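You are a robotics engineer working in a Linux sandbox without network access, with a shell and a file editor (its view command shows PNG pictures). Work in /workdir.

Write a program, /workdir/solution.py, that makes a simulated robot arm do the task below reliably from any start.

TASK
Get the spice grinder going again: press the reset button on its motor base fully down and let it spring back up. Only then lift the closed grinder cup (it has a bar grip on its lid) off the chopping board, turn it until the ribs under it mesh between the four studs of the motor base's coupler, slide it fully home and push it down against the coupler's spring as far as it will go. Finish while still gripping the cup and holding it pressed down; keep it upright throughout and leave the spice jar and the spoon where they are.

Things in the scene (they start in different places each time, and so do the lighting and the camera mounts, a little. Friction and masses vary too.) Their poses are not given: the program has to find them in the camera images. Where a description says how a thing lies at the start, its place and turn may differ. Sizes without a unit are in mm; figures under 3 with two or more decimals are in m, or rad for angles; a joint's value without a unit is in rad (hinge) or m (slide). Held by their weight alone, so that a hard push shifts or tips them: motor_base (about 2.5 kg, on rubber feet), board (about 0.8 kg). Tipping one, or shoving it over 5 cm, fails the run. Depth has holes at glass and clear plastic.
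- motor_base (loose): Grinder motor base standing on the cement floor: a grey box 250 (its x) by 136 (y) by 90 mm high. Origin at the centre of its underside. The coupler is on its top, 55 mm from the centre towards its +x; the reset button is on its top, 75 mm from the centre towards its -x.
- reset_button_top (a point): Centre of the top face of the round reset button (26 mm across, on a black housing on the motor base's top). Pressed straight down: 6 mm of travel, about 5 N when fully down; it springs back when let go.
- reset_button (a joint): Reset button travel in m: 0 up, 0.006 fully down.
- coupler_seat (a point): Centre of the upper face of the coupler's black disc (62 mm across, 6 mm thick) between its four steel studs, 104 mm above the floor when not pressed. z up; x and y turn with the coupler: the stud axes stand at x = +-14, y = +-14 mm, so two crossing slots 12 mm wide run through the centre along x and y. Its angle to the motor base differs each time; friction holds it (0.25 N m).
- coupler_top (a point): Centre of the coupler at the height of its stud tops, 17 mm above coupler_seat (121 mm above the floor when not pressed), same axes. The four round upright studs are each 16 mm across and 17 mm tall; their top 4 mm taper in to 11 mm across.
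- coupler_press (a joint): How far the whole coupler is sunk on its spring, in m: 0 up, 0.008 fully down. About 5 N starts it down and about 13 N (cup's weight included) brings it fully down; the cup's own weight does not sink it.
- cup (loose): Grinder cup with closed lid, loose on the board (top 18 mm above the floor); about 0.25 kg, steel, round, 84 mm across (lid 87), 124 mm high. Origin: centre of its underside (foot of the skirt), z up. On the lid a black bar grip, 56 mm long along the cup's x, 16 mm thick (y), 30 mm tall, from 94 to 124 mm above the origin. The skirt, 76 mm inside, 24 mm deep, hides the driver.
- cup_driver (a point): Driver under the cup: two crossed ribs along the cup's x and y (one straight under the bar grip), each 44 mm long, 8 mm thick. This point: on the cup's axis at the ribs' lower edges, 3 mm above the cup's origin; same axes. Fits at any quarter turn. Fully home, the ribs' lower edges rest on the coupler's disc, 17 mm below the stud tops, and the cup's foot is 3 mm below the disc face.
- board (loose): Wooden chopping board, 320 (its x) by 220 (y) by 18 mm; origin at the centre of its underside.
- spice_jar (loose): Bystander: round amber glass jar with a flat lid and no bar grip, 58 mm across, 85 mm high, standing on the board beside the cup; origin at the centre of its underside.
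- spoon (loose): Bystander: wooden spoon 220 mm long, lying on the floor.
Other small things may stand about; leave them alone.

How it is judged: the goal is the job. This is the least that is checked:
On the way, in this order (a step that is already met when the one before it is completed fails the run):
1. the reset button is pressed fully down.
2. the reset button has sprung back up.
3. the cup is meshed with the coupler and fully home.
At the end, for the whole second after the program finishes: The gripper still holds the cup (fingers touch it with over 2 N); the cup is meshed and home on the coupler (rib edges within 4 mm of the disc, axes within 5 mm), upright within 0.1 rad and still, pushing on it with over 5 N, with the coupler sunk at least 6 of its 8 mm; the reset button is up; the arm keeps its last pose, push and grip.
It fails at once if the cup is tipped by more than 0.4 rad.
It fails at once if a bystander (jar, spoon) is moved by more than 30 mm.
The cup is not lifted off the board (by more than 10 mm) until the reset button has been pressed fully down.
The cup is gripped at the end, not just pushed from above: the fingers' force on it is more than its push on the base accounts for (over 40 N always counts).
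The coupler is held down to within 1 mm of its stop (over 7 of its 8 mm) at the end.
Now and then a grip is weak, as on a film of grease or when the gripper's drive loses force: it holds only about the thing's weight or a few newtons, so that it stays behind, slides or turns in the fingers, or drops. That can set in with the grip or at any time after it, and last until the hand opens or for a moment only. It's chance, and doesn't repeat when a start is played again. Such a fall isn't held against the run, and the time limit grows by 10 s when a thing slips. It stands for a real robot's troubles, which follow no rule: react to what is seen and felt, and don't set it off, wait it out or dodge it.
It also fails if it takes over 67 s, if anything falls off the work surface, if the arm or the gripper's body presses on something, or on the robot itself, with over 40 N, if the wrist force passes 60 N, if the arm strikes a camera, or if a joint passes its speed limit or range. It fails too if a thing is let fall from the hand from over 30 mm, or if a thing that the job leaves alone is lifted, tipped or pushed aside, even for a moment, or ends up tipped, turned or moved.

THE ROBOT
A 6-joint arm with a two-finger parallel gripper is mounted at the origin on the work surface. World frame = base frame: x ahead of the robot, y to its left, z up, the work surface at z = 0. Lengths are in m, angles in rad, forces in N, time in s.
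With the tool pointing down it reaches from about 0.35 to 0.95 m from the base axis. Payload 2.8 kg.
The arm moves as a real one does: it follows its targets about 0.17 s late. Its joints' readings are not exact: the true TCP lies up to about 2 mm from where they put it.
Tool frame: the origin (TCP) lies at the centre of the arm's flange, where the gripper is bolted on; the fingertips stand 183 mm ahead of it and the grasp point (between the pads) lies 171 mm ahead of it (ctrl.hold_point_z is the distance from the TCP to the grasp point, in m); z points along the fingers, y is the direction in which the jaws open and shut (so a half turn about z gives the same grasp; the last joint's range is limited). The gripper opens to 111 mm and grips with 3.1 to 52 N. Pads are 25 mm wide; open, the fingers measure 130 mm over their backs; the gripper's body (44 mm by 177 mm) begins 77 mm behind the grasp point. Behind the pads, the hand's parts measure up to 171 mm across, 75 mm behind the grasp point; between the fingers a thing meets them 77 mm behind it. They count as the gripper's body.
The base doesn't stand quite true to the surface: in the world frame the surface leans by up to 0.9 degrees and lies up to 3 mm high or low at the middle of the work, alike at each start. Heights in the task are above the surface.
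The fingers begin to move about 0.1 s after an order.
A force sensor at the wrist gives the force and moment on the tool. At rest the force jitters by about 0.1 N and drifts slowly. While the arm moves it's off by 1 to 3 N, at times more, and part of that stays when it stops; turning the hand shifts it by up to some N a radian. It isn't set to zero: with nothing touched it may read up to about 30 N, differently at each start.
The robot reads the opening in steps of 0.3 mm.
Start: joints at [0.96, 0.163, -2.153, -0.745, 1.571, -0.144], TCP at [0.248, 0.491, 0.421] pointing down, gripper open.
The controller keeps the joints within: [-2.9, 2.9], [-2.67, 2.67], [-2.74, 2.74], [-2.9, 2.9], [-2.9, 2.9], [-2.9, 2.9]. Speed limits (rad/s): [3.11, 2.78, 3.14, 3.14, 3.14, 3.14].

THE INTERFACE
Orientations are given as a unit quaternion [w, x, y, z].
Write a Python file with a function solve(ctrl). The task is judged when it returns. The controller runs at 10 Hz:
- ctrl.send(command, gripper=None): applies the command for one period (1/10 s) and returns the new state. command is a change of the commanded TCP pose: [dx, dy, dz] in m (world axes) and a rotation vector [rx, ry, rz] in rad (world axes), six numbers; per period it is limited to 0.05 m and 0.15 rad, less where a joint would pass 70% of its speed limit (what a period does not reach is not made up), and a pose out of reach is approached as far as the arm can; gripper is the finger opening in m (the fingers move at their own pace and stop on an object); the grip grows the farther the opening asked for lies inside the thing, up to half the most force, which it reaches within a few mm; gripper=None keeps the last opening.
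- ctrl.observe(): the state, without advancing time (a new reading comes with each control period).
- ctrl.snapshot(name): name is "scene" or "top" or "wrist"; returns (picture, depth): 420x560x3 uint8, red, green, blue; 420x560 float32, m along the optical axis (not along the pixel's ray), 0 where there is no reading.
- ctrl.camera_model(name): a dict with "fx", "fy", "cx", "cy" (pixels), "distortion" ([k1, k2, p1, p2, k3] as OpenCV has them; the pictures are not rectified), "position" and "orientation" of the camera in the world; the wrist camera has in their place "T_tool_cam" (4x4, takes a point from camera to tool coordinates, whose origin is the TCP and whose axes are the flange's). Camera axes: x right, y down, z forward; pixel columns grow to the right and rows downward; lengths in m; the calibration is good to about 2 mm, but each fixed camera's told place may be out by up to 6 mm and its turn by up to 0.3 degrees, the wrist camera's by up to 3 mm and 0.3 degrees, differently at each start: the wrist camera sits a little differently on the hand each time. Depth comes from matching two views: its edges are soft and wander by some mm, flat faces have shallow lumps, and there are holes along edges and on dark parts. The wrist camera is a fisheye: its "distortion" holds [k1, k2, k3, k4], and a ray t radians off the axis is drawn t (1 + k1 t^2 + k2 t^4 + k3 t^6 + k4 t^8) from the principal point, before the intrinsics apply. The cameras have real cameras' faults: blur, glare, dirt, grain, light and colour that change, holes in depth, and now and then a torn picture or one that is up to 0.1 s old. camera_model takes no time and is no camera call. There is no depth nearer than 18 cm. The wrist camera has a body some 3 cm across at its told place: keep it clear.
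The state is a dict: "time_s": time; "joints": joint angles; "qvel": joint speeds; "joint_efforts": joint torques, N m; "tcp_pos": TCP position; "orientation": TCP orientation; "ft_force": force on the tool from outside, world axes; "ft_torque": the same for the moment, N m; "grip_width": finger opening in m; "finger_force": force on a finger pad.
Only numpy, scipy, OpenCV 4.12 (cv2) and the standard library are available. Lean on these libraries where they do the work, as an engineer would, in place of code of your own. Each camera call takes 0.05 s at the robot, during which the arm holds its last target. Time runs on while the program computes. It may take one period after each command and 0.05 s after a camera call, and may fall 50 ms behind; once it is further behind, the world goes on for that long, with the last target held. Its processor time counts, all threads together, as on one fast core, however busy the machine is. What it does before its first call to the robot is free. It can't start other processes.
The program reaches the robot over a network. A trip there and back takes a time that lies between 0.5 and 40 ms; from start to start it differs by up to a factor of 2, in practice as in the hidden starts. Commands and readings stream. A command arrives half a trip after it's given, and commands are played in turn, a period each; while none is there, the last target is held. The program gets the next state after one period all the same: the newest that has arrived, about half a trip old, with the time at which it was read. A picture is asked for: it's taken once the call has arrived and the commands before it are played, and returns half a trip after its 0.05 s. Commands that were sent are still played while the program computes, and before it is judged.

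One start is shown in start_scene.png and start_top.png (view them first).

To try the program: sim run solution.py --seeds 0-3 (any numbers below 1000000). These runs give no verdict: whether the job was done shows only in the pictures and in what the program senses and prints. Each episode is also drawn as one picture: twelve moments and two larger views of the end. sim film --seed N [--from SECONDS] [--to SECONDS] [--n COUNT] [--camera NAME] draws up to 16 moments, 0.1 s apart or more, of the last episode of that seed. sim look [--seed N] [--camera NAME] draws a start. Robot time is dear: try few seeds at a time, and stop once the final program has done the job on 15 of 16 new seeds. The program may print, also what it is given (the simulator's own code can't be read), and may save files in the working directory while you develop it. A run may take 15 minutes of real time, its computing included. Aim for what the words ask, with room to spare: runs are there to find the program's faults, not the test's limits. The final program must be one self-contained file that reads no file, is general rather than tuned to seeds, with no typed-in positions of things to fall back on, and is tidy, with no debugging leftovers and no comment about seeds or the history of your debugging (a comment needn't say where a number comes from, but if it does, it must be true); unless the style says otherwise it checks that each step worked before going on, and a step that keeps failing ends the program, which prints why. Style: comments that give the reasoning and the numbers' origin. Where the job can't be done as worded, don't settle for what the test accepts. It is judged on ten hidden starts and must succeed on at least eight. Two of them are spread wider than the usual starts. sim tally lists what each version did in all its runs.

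View /workdir/start_scene.png

View /workdir/start_top.png

```bash
cd /workdir; ls -la; sim --help; sim run --help; sim film --help; sim look --help; nproc; python3 -c "import matplotlib, PIL"
```

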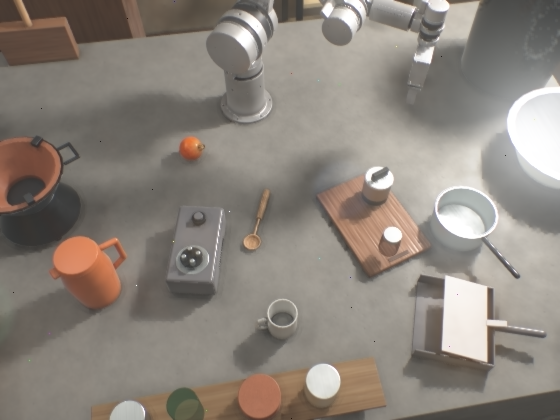

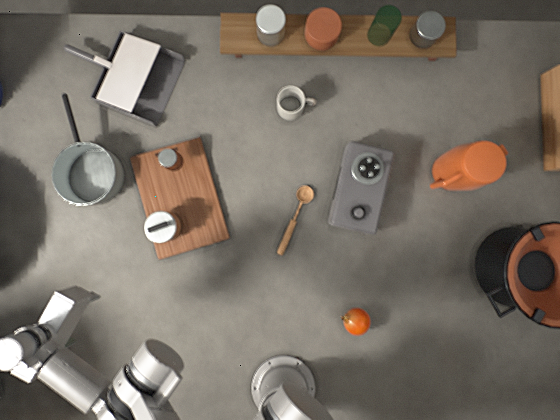

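```text
total 596
drwxr-xr-x  3 agent agent   4096 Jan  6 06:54 .
drwxr-xr-x 23 root  root    4096 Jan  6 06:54 ..
drwxr-xr-x  2 agent agent   4096 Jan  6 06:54 pics
-rw-r--r--  1 agent agent 224128 Jan  1  1970 start_scene.png
-rw-r--r--  1 agent agent 372374 Jan  1  1970 start_top.png
usage: sim [-h] {run,look,film,tally} ...

positional arguments:
  {run,look,film,tally}

options:
  -h, --help            show this help message and exit
usage: sim run [-h] [--seeds SEEDS] [--film] program

positional arguments:
  program

options:
  -h, --help     show this help message and exit
  --seeds SEEDS
  --film
usage: sim film [-h] [--seed SEED] [--from START] [--to STOP] [--n N]
                [--camera CAMERA]

options:
  -h, --help       show this help message and exit
  --seed SEED
  --from START
  --to STOP
  --n N
  --camera CAMERA
usage: sim look [-h] [--seed SEED] [--camera CAMERA]

options:
  -h, --help       show this help message and exit
  --seed SEED
  --camera CAMERA
4
Traceback (most recent call last):
  File "<string>", line 1, in <module>
    import matplotlib, PIL
ModuleNotFoundError: No module named 'matplotlib'
```

```bash
cd /workdir; mkdir -p data; cat > probe.py <<'E'
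import pickle, time, numpy as np, os
def solve(ctrl):
    d={'state':ctrl.observe(),'hz':ctrl.hold_point_z}
    for n in ('scene','top','wrist'):
        d[n]=(ctrl.snapshot(n),ctrl.camera_model(n))
    d['top2']=ctrl.snapshot('top')
    k=len(os.listdir('data'))
    pickle.dump(d,open('data/s%d.pkl'%k,'wb'))
    if k==0:
        print(d['state'],d['hz'],[x for x in dir(ctrl) if x[0]!='_'])
        for n in ('scene','top','wrist'): print(n,d[n][1])
E
sim run probe.py --seeds 0-7; ls data pics
```

```text
seed 0: ran (1.64 s)
  peaks (forces smoothed over 0.04 s; joint_speed as a share of its limit): {'wrist_N': 0.02, 'joint_speed': 0.0}
  printed:
    {'time_s': 0.0, 'joints': array([ 0.95959221,  0.16308117, -2.1538175 , -0.7444914 ,  1.57080025,
           -0.14441269]), 'qvel': array([ 1.22593751e-03, -7.01038621e-04, -2.60048718e-03, -5.43709087e-04,
           -1.66230249e-03,  7.48474812e-05]), 'joint_efforts': array([ 1.03566097e-01, -2.29720264e+01,  1.65330774e+01, -4.36397685e+00,
           -1.74374497e-03,  1.98728659e-03]), 'tcp_pos': array([0.24743226, 0.49102512, 0.4206413 ]), 'orientation': array([ 3.17487715e-04,  8.51475884e-01,  5.24393144e-01, -7.40264934e-04]), 'ft_force': array([  3.69736998,   6.93881129, -11.61182141]), 'ft_torque': array([ 0.16161746, -0.20782496, -0.07177244]), 'finger_force': 0.0, 'grip_width': 0.11094} 0.1713 ['IKError', 'camera_model', 'hold_point_z', 'observe', 'send', 'snapshot']
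    scene {'fx': 526.225, 'fy': 526.225, 'cx': 286.41249999999997, 'cy': 212.475, 'distortion': array([0.0317, 0.    , 0.    , 0.    , 0.    ]), 'position': array([ 1.31966243, -0.11052602,  1.43744541]), 'orientation': array([-0.20260923,  0.74252222,  0.61729358, -0.16296898])}
    top {'fx': 428.39124999999996, 'fy': 428.39124999999996, 'cx': 276.79625000000004, 'cy': 189.97875, 'distortion': array([0., 0., 0., 0., 0.]), 'position': array([0.47732903, 0.02685441, 1.29265798]), 'orientation': array([ 0.02723859, -0.70397424,  0.70919282, -0.02690488])}
    wrist {'fx': 366.8875, 'fy': 366.625, 'cx': 279.5, 'cy': 209.5, 'distortion': array([-0.012,  0.   ,  0.   ,  0.   ]), 'T_tool_cam': array([[ 1.29232980e-03, -9.63521511e-01, -2.67627780e-01,
             7.61269071e-02],
           [ 9.99999158e-01,  1.21413360e-03,  4.57668750e-04,
            -1.33791228e-02],
           [-1.16037807e-04, -2.67628146e-01,  9.63522269e-01,
             1.93343460e-02],
           [ 0.00000000e+00,  0.00000000e+00,  0.00000000e+00,
             1.00000000e+00]])}
seed 1: ran (1.64 s)
  peaks (forces smoothed over 0.04 s; joint_speed as a share of its limit): {'wrist_N': 0.02, 'joint_speed': 0.0}
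seed 2: ran (1.63 s)
  peaks (forces smoothed over 0.04 s; joint_speed as a share of its limit): {'wrist_N': 0.02, 'joint_speed': 0.0}
seed 3: ran (1.62 s)
  peaks (forces smoothed over 0.04 s; joint_speed as a share of its limit): {'wrist_N': 0.02, 'joint_speed': 0.0}
seed 4: ran (1.62 s)
  peaks (forces smoothed over 0.04 s; joint_speed as a share of its limit): {'wrist_N': 0.02, 'joint_speed': 0.0}
seed 5: ran (1.6 s)
  peaks (forces smoothed over 0.04 s; joint_speed as a share of its limit): {'wrist_N': 0.02, 'joint_speed': 0.0}
seed 6: ran (1.66 s)
  peaks (forces smoothed over 0.04 s; joint_speed as a share of its limit): {'wrist_N': 0.02, 'joint_speed': 0.0}
seed 7: ran (1.66 s)
  peaks (forces smoothed over 0.04 s; joint_speed as a share of its limit): {'wrist_N': 0.02, 'joint_speed': 0.0}
8 run
data:
s0.pkl
s1.pkl
s2.pkl
s3.pkl
s4.pkl
s5.pkl
s6.pkl
s7.pkl

pics:
```

```bash
cd /workdir; cat > v.py <<'E'
import pickle,cv2,numpy as np
from scipy.spatial.transform import Rotation as R
T=[];H=[]
for k in range(8):
    d=pickle.load(open(f'data/s{k}.pkl','rb'))
    (im,dp),m=d['top']
    print(m['position'],m['fx'],d['scene'][1]['position'])
    T.append(im[...,::-1])
    v,u=np.mgrid[:420,:560]
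    P=np.stack([(u-m['cx'])/m['fx']*dp,(v-m['cy'])/m['fy']*dp,dp],-1)
    W=P@R.from_quat(np.roll(m['orientation'],-1)).as_matrix().T+m['position']
    h=cv2.applyColorMap(np.clip((W[...,2]+.02)/.18*255,0,255).astype('u1'),cv2.COLORMAP_TURBO);h[dp==0]=0
    H.append(h)
cv2.imwrite('a.png',np.vstack([np.hstack(T[:4]),np.hstack(T[4:])]))
cv2.imwrite('b.png',np.vstack([np.hstack(H[:4]),np.hstack(H[4:])]))
d=pickle.load(open(f'data/s0.pkl','rb'))
cv2.imwrite('c.png',np.hstack([d['wrist'][0][0][...,::-1],cv2.applyColorMap(np.clip(d['wrist'][0][1]/.6*255,0,255).astype('u1'),cv2.COLORMAP_TURBO)]))
E
python3 v.py; ls pics run* 2>/dev/null
```

View /workdir/a.png

View /workdir/b.png

View /workdir/c.png

```text
[0.47732903 0.02685441 1.29265798] 428.39124999999996 [ 1.31966243 -0.11052602  1.43744541]
[0.45971655 0.0373713  1.31365639] 428.39124999999996 [ 1.32265024 -0.13183815  1.39902892]
[0.48414386 0.03751172 1.32000027] 428.39124999999996 [ 1.33826    -0.11977563  1.42455901]
[0.47111881 0.05431241 1.31906845] 428.39124999999996 [ 1.33904251 -0.10433158  1.42332894]
[0.46971488 0.04923795 1.3048    ] 428.39124999999996 [ 1.32606561 -0.12269347  1.42331907]
[0.46075554 0.02425946 1.31701586] 428.39124999999996 [ 1.33583302 -0.09469187  1.42425347]
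[0.49686913 0.02323368 1.30727756] 428.39124999999996 [ 1.3213627  -0.11630483  1.42997972]
[0.45659386 0.02798658 1.29763172] 428.39124999999996 [ 1.31410922 -0.12760379  1.39833573]
pics:
```

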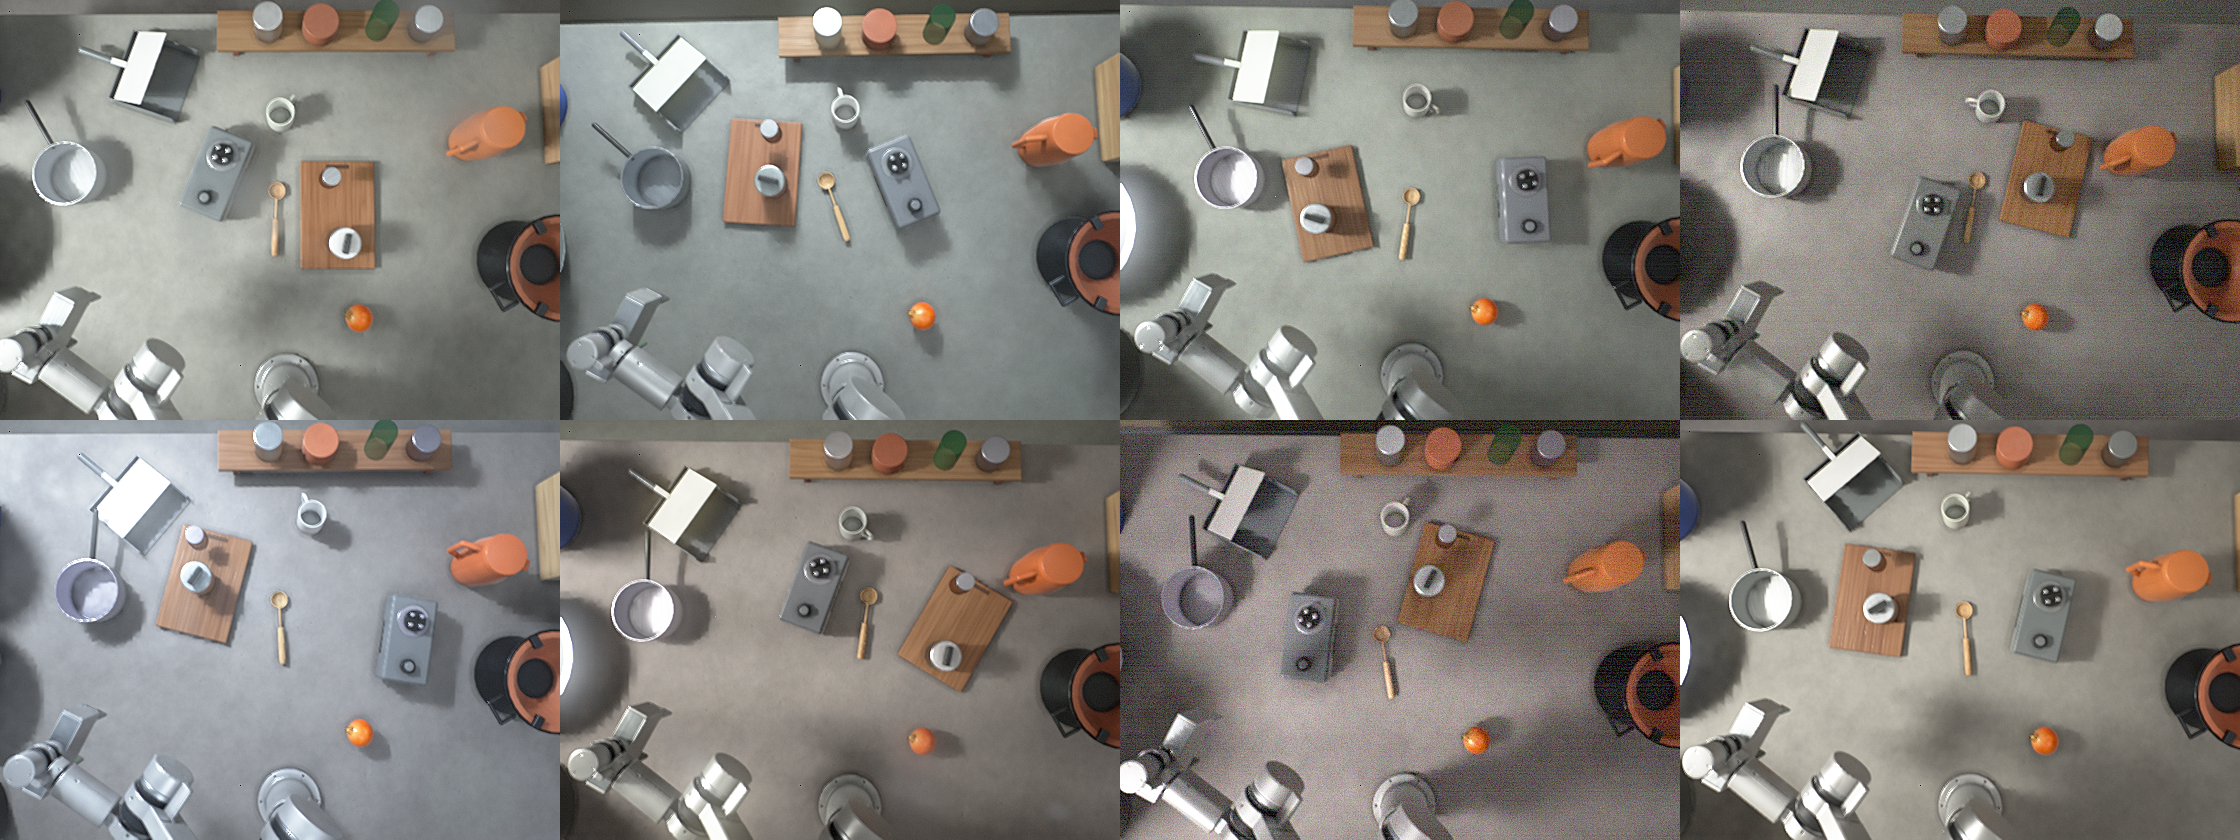

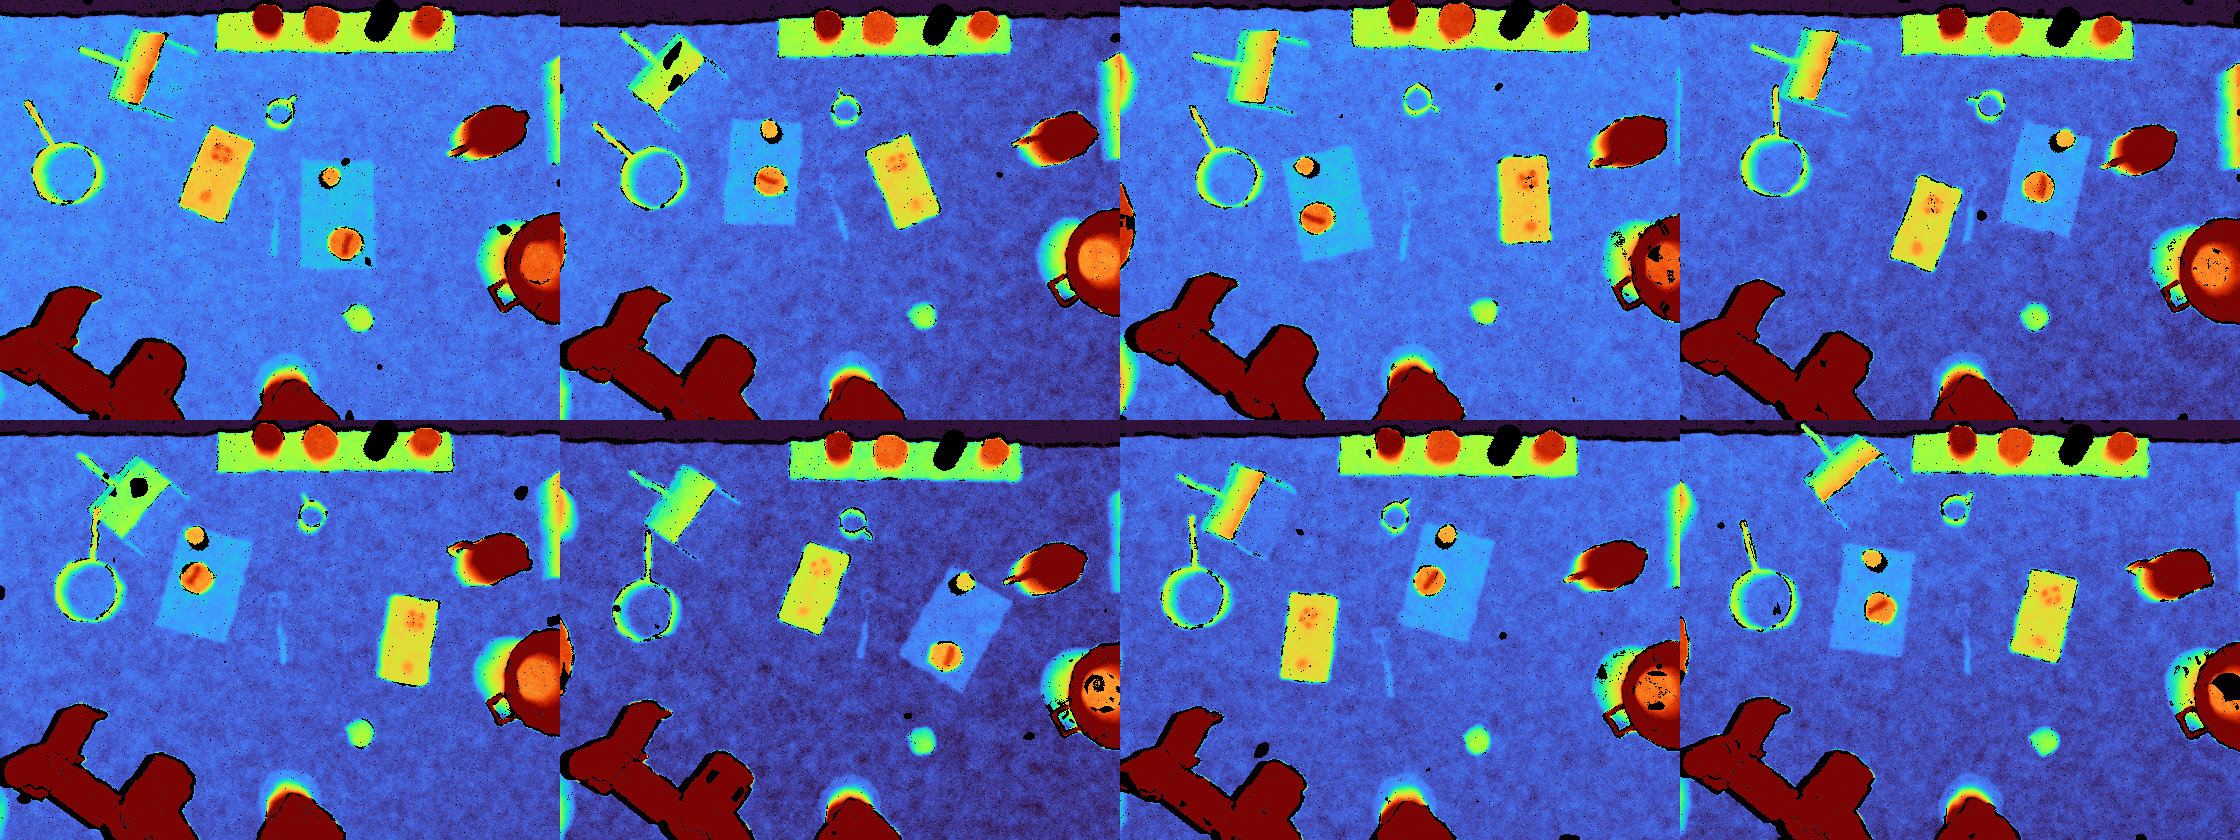

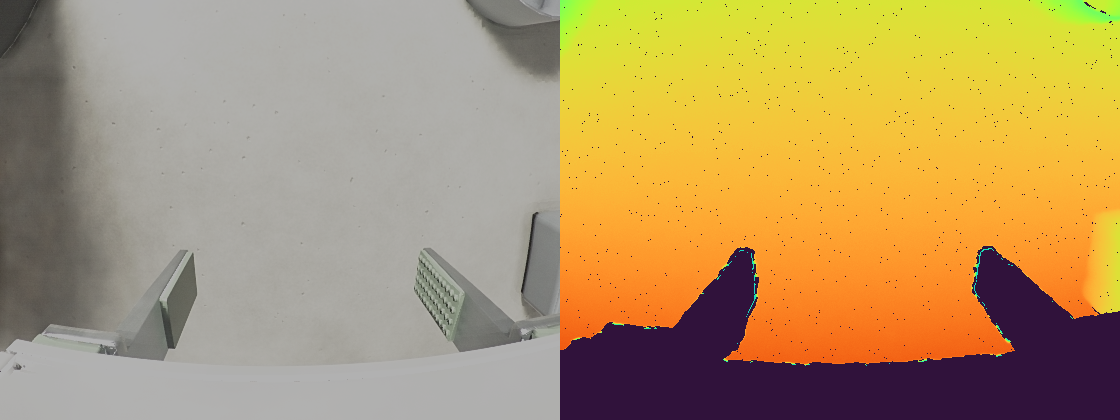

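```bash
cd /workdir; cat > lib0.py <<'E'
import cv2, numpy as np
from scipy.spatial.transform import Rotation as Rot
def quat(q): return Rot.from_quat(np.roll(q,-1))
def cloud(dp,m):
    v,u=np.mgrid[:420,:560]
    P=np.stack([(u-m['cx'])/m['fx']*dp,(v-m['cy'])/m['fy']*dp,dp],-1)[dp>0]
    return P@quat(m['orientation']).as_matrix().T+m['position']
def floor(P):
    r=np.hypot(P[:,0],P[:,1]); Q=P[(r>.25)&(r<.95)&(P[:,0]>.1)&(abs(P[:,2])<.04)][::7]
    A=np.c_[Q[:,:2],np.ones(len(Q))]; k=np.ones(len(Q),bool)
    for t in (.015,.01,.007,.005,.005):
        c=np.linalg.lstsq(A[k],Q[k,2],rcond=None)[0]; k=abs(A@c-Q[:,2])<t
    return c
def coarse(dp,m):
    P=cloud(dp,m); c=floor(P); h=P[:,2]-P[:,:2]@c[:2]-c[2]
    G=.004; ij=np.floor((P[:,:2]-[0,-.8])/G).astype(int); ok=(ij>=0).all(1)&(ij<[275,400]).all(1)
    P,h,ij=P[ok],h[ok],ij[ok]
    M=np.zeros((275,400),'u1'); s=(h>.075)&(h<.16); M[ij[s,0],ij[s,1]]=1
    M=cv2.morphologyEx(M,cv2.MORPH_CLOSE,np.ones((3,3))); M=cv2.morphologyEx(M,cv2.MORPH_OPEN,np.ones((5,5)))
    n,L=cv2.connectedComponents(M); lab=L[ij[:,0],ij[:,1]]*s
    out={'floor':c}
    for i in range(1,n):
        Q=P[lab==i]; hh=h[lab==i]
        (cx,cy),(a,b),an=cv2.minAreaRect(Q[:,:2].astype('f4')*1000)
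        if a<b: a,b,an=b,a,an+90
        med=np.median(hh)
        if abs(a-250)<25 and abs(b-136)<20 and abs(med-.09)<.01:
            ax=np.array([np.cos(np.radians(an)),np.sin(np.radians(an))]); ce=np.array([cx,cy])/1000
            f=lambda d: (hh[np.linalg.norm(Q[:,:2]-ce-d*ax,axis=1)<.03]-med).mean()
            if f(.055)<f(-.055): ax=-ax
            out['base']=(ce,ax); out['bi']=np.round([a,b,med*1000,f(.055)*1000,f(-.055)*1000],1)
        if abs(a-87)<15 and abs(b-87)<15 and abs(med-.114)<.01 and np.hypot(cx,cy)<900:
            T=Q[hh>.127,:2]; w,V=np.linalg.eigh(np.cov(T.T))
            out['cup']=(np.array([cx,cy])/1000,np.arctan2(V[1,1],V[0,1])); out['ci']=np.round([a,b,med*1000,len(T),*np.sqrt(w)*1000],1)
    out['tall']=np.c_[P[:,:2],h][h>.15]
    return out
if __name__=='__main__':
    import pickle
    np.set_printoptions(precision=4,suppress=True,linewidth=200)
    for k in range(8):
        d=pickle.load(open(f'data/s{k}.pkl','rb')); (im,dp),m=d['top']
        o=coarse(dp,m); t=o.pop('tall'); print(o)
        t=t[(t[:,0]>.4)&(t[:,0]<.8)&(t[:,1]<0)&(t[:,1]>-.7)]; print('  tall',t[:,2].max(), np.linalg.norm(t[:,:2]-o['cup'][0],axis=1).min(), np.linalg.norm(t[:,:2]-o['base'][0],axis=1).min())
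E
python3 lib0.py
cat lib0.py | sed '/^if __name__/,$d' > probe2.py; cat >> probe2.py <<'E'
import pickle,os
def down(yaw): return Rot.from_euler('z',yaw)*Rot.from_euler('x',np.pi)
def solve(ctrl):
    s=ctrl.observe(); log=[]; views=[]
    cmd=[s['tcp_pos'].copy(),quat(s['orientation'])]
    def move(p,R,g=None,wait=5):
        dp=p-cmd[0]; dr=(R*cmd[1].inv()).as_rotvec()
        n=int(max(np.linalg.norm(dp)/.022,np.linalg.norm(dr)/.085,3))+1
        f=np.diff((1-np.cos(np.linspace(0,np.pi,n+1)))/2)
        for w in list(f)+[0]*wait:
            st=ctrl.send(np.r_[dp*w,dr*w],g); log.append(st)
        cmd[:]=[p,R]
        print(round(st['time_s'],2),'err',np.round((st['tcp_pos']-p)*1000,2),np.round((quat(st['orientation'])*R.inv()).as_rotvec(),4),np.round(st['ft_force'],2),np.round(st['joints'],2))
    def view(tag):
        st=ctrl.observe(); views.append((tag,st,ctrl.snapshot('wrist'),ctrl.camera_model('wrist')))
    o=coarse(ctrl.snapshot('top')[1],ctrl.camera_model('top'))
    c,a=o['cup']; az=np.arctan2(c[1],c[0]); a=az+(a-az+np.pi/2)%np.pi-np.pi/2
    move(np.r_[c,.142+.183+.06],down(a)); view('cup')
    move(np.r_[c,.142+.183+.06],down(a-np.sign(a-az)*np.pi/2)); view('cup')
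    ce,ax=o['base']; k=ce+.055*ax; b=ce-.075*ax; az=np.arctan2(k[1],k[0])
    for dy in (-np.pi/2,0,np.pi/2):
        move(np.r_[k,.121+.183+.06],down(az+dy)); view('coupler')
    move(np.r_[b,.121+.183+.06],down(az)); view('button')
    move(np.r_[b,.121+.183+.06],down(az),0.,10); view('button')
    pickle.dump((o,views,log),open('data/w%d.pkl'%len([f for f in os.listdir('data') if f[0]=='w']),'wb'))
E
```

```text
{'floor': array([0.0049, 0.0042, 0.0052]), 'cup': (array([ 0.4202, -0.1604]), np.float64(2.8626867468183796)), 'ci': array([ 87.2,  83.1, 111. , 113. ,   4.4,  15.4]), 'base': (array([0.6186, 0.2   ]), array([ 0.9254, -0.3791])), 'bi': array([244.5, 134.4,  89.8,  17.5,   5. ])}
  tall 0.23483409978191577 0.3887898147485683 0.6633700818304541
{'floor': array([ 0.004 ,  0.0077, -0.0026]), 'base': (array([ 0.5877, -0.1501]), array([0.9335, 0.3585])), 'bi': array([243. , 135.4,  90.8,  17.9,   5.1]), 'cup': (array([0.5966, 0.231 ]), np.float64(1.1939430178367605)), 'ci': array([ 80.9,  79.3, 109.8,  87. ,   3.9,  14.9])}
  tall 0.23577835391233284 0.7083982182466031 0.3360212827164642
{'floor': array([ 0.0049, -0.0002,  0.0035]), 'base': (array([ 0.5321, -0.3161]), array([0.9987, 0.0502])), 'bi': array([239.9, 133.2,  90.7,  18. ,   5.8]), 'cup': (array([0.4621, 0.2787]), np.float64(1.2635417838180483)), 'ci': array([ 90. ,  83.3, 110.8, 117. ,   4.5,  16.9])}
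  tall 0.23527535280330136 0.7951623064917523 0.20771798905852057
{'floor': array([ 0.009 ,  0.0034, -0.0059]), 'base': (array([0.4764, 0.1164]), array([ 0.944 , -0.3299])), 'bi': array([249.4, 133.7,  90.9,  16. ,   6.9]), 'cup': (array([ 0.5856, -0.2081]), np.float64(2.993936543614238)), 'ci': array([ 87.8,  83.1, 114. , 131. ,   5.6,  16. ])}
  tall 0.23567078261637645 0.19612230186304003 0.5384596169938562
{'floor': array([ 0.0054,  0.0038, -0.0025]), 'base': (array([ 0.4663, -0.3464]), array([ 0.979 , -0.2038])), 'bi': array([245.9, 135.9,  90.5,  18.9,   4.5]), 'cup': (array([0.6505, 0.2573]), np.float64(2.5443918128717833)), 'ci': array([ 84.7,  77.2, 110.7, 104. ,   4.7,  15.7])}
  tall 0.23609278808977716 0.7274732160775819 0.22463243251526024
{'floor': array([ 0.0046,  0.0026, -0.0096]), 'cup': (array([ 0.4413, -0.2656]), np.float64(2.767882748548587)), 'ci': array([ 91. ,  77.2, 112.2, 136. ,   5.7,  14.7]), 'base': (array([0.6394, 0.1133]), array([ 0.9373, -0.3485])), 'bi': array([247.8, 134.2,  90.5,  15.1,   5.9])}
  tall 0.23777182757651513 0.2769489307894824 0.5526951235917233
{'floor': array([ 0.0066, -0.0013, -0.0036]), 'base': (array([0.4931, 0.2762]), array([ 0.9955, -0.0943])), 'bi': array([247.5, 133.9,  90.9,  16.5,   5.9]), 'cup': (array([ 0.6566, -0.0674]), np.float64(2.5780840769804483)), 'ci': array([ 86.4,  77.7, 111.5, 109. ,   4.4,  15.9])}
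  tall 0.2374363207376506 0.38500935152384214 0.7481846742641556
{'floor': array([ 0.0093,  0.0022, -0.0072]), 'base': (array([ 0.5591, -0.1979]), array([ 0.972, -0.235])), 'bi': array([243.5, 135.7,  90.6,  18. ,   5.1]), 'cup': (array([0.5651, 0.2669]), np.float64(2.130641040446887)), 'ci': array([ 82.1,  81.9, 112.5, 128. ,   5. ,  15.7])}
  tall 0.2370464351658812 0.7113978690789869 0.2716057384281783
```

```bash
cd /workdir; sim run probe2.py --seeds 1,3,6 || sim run probe2.py --seeds 1-3; cat > v2.py <<'E'
import pickle,cv2,numpy as np,sys
rows=[]
for k in range(3):
    o,views,log=pickle.load(open(f'data/w{k}.pkl','rb'))
    vs=[views[i] for i in (0,3,6)]
    rows.append(np.hstack([v[2][0][...,::-1] for v in vs]+[cv2.applyColorMap(np.clip((vs[k][2][1]-.18)/.18*255,0,255).astype('u1'),cv2.COLORMAP_TURBO)]))
cv2.imwrite('a.png',np.vstack(rows))
E
python3 v2.py
```

View /workdir/a.png

```text
seed 1: ran (17.95 s, 0.07 s of it while the program computed)
  peaks (forces smoothed over 0.04 s; joint_speed as a share of its limit): {'wrist_N': 0.71, 'joint_speed': 0.41}
  printed:
    2.63 err [-0.3   0.41  1.19] [ 0.0014 -0.0017  0.0005] [ 1.25 -5.94 -3.07] [ 0.25  0.41 -1.94 -0.77  1.57 -1.09]
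    5.12 err [0.09 0.1  0.53] [ 0.0004 -0.0007  0.0003] [-1.47 -6.48 -2.64] [ 0.25  0.41 -1.94 -0.77  1.57  0.48]
    7.61 err [-0.01  0.57  0.87] [-0.002   0.0001  0.0007] [-2.2  -3.38 -2.98] [-0.32  0.47 -1.92 -0.81  1.57  1.45]
    10.09 err [ 0.02 -0.29  0.29] [-0.0006  0.0007 -0.001 ] [-1.61 -6.53 -3.01] [-0.32  0.47 -1.92 -0.81  1.57 -0.12]
    12.57 err [ 0.06 -0.19  0.3 ] [ 0.0016 -0.     -0.0006] [ 1.36 -6.12 -2.58] [-0.32  0.47 -1.92 -0.81  1.57 -1.69]
    15.07 err [0.45 0.23 0.51] [ 0.0007 -0.0019  0.0007] [-1.53 -6.57 -2.96] [-0.47  0.28 -2.23 -0.94  1.57 -0.27]
    16.55 err [0.09 0.12 0.62] [-0.0007 -0.0013  0.    ] [-1.71 -6.52 -3.14] [-0.47  0.28 -2.23 -0.94  1.57 -0.27]
seed 3: ran (18.22 s, 0.06 s of it while the program computed)
  peaks (forces smoothed over 0.04 s; joint_speed as a share of its limit): {'wrist_N': 0.81, 'joint_speed': 0.41}
  printed:
    2.02 err [-0.56  0.41  0.75] [ 0.0004 -0.0009  0.0008] [ 3.15 -0.21  0.02] [ 0.4   0.22 -2.23 -0.88  1.57 -0.88]
    4.51 err [0.1  0.11 0.65] [ 0.0007 -0.0014  0.0003] [ 3.   -0.92  0.28] [ 0.4   0.22 -2.23 -0.88  1.57  0.69]
    7.89 err [0.05 0.47 1.4 ] [-0.0019 -0.0002  0.0004] [ 2.37 -0.87  0.15] [-0.61  0.49 -1.88 -0.8   1.57  1.45]
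    10.38 err [0.05 0.07 0.35] [-0.001   0.0011 -0.0004] [ 3.2  -1.07  0.06] [-0.61  0.49 -1.88 -0.8   1.57 -0.12]
    12.86 err [0.14 0.2  0.35] [ 0.0016 -0.0008 -0.0001] [ 3.12  0.   -0.03] [-0.61  0.49 -1.88 -0.8   1.57 -1.69]
    15.33 err [ 0.4  -0.    0.48] [ 0.0004 -0.0022  0.0004] [ 3.4  -0.97  0.15] [-0.75  0.3  -2.2  -0.93  1.57 -0.26]
    16.82 err [0.11 0.16 0.62] [-0.001  -0.0012  0.0001] [ 3.63 -1.28  0.17] [-0.75  0.3  -2.2  -0.93  1.57 -0.26]
seed 6: ran (19.81 s, 0.07 s of it while the program computed)
  peaks (forces smoothed over 0.04 s; joint_speed as a share of its limit): {'wrist_N': 0.65, 'joint_speed': 0.53}
  printed:
    3.84 err [-0.06  0.43  1.08] [-0.0008 -0.002   0.0004] [-2.95  6.52  0.74] [-0.23  0.44 -1.88 -0.75  1.57  0.34]
    6.33 err [0.   0.1  0.27] [ 0.0003  0.0001 -0.0005] [-3.54  9.5   1.1 ] [-0.23  0.44 -1.88 -0.75  1.57 -1.24]
    9.43 err [ 0.27 -0.5   0.44] [-0.001   0.0009 -0.0007] [-3.18  5.4   0.91] [ 0.33  0.4  -2.04 -0.87  1.57  1.44]
    11.93 err [0.23 0.18 0.84] [-0.0007 -0.0024 -0.0003] [-2.77  8.26  1.19] [ 0.33  0.4  -2.04 -0.87  1.57 -0.13]
    14.42 err [0.19 0.33 0.84] [ 0.0024 -0.0013  0.    ] [-5.38  9.39  1.03] [ 0.33  0.4  -2.04 -0.87  1.57 -1.7 ]
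    16.91 err [0.43 0.23 0.3 ] [0.0008 0.     0.0003] [-2.71  8.45  1.08] [ 0.44  0.21 -2.34 -0.98  1.57 -0.02]
    18.4 err [0.09 0.13 0.61] [ 0.0005 -0.0014  0.    ] [-2.77  8.57  0.92] [ 0.44  0.21 -2.34 -0.98  1.57 -0.02]
seed 1 drawn, picture: /workdir/pics/film_11_1.png
seed 3 drawn, picture: /workdir/pics/film_11_3.png
seed 6 drawn, picture: /workdir/pics/film_11_6.png
3 run
```

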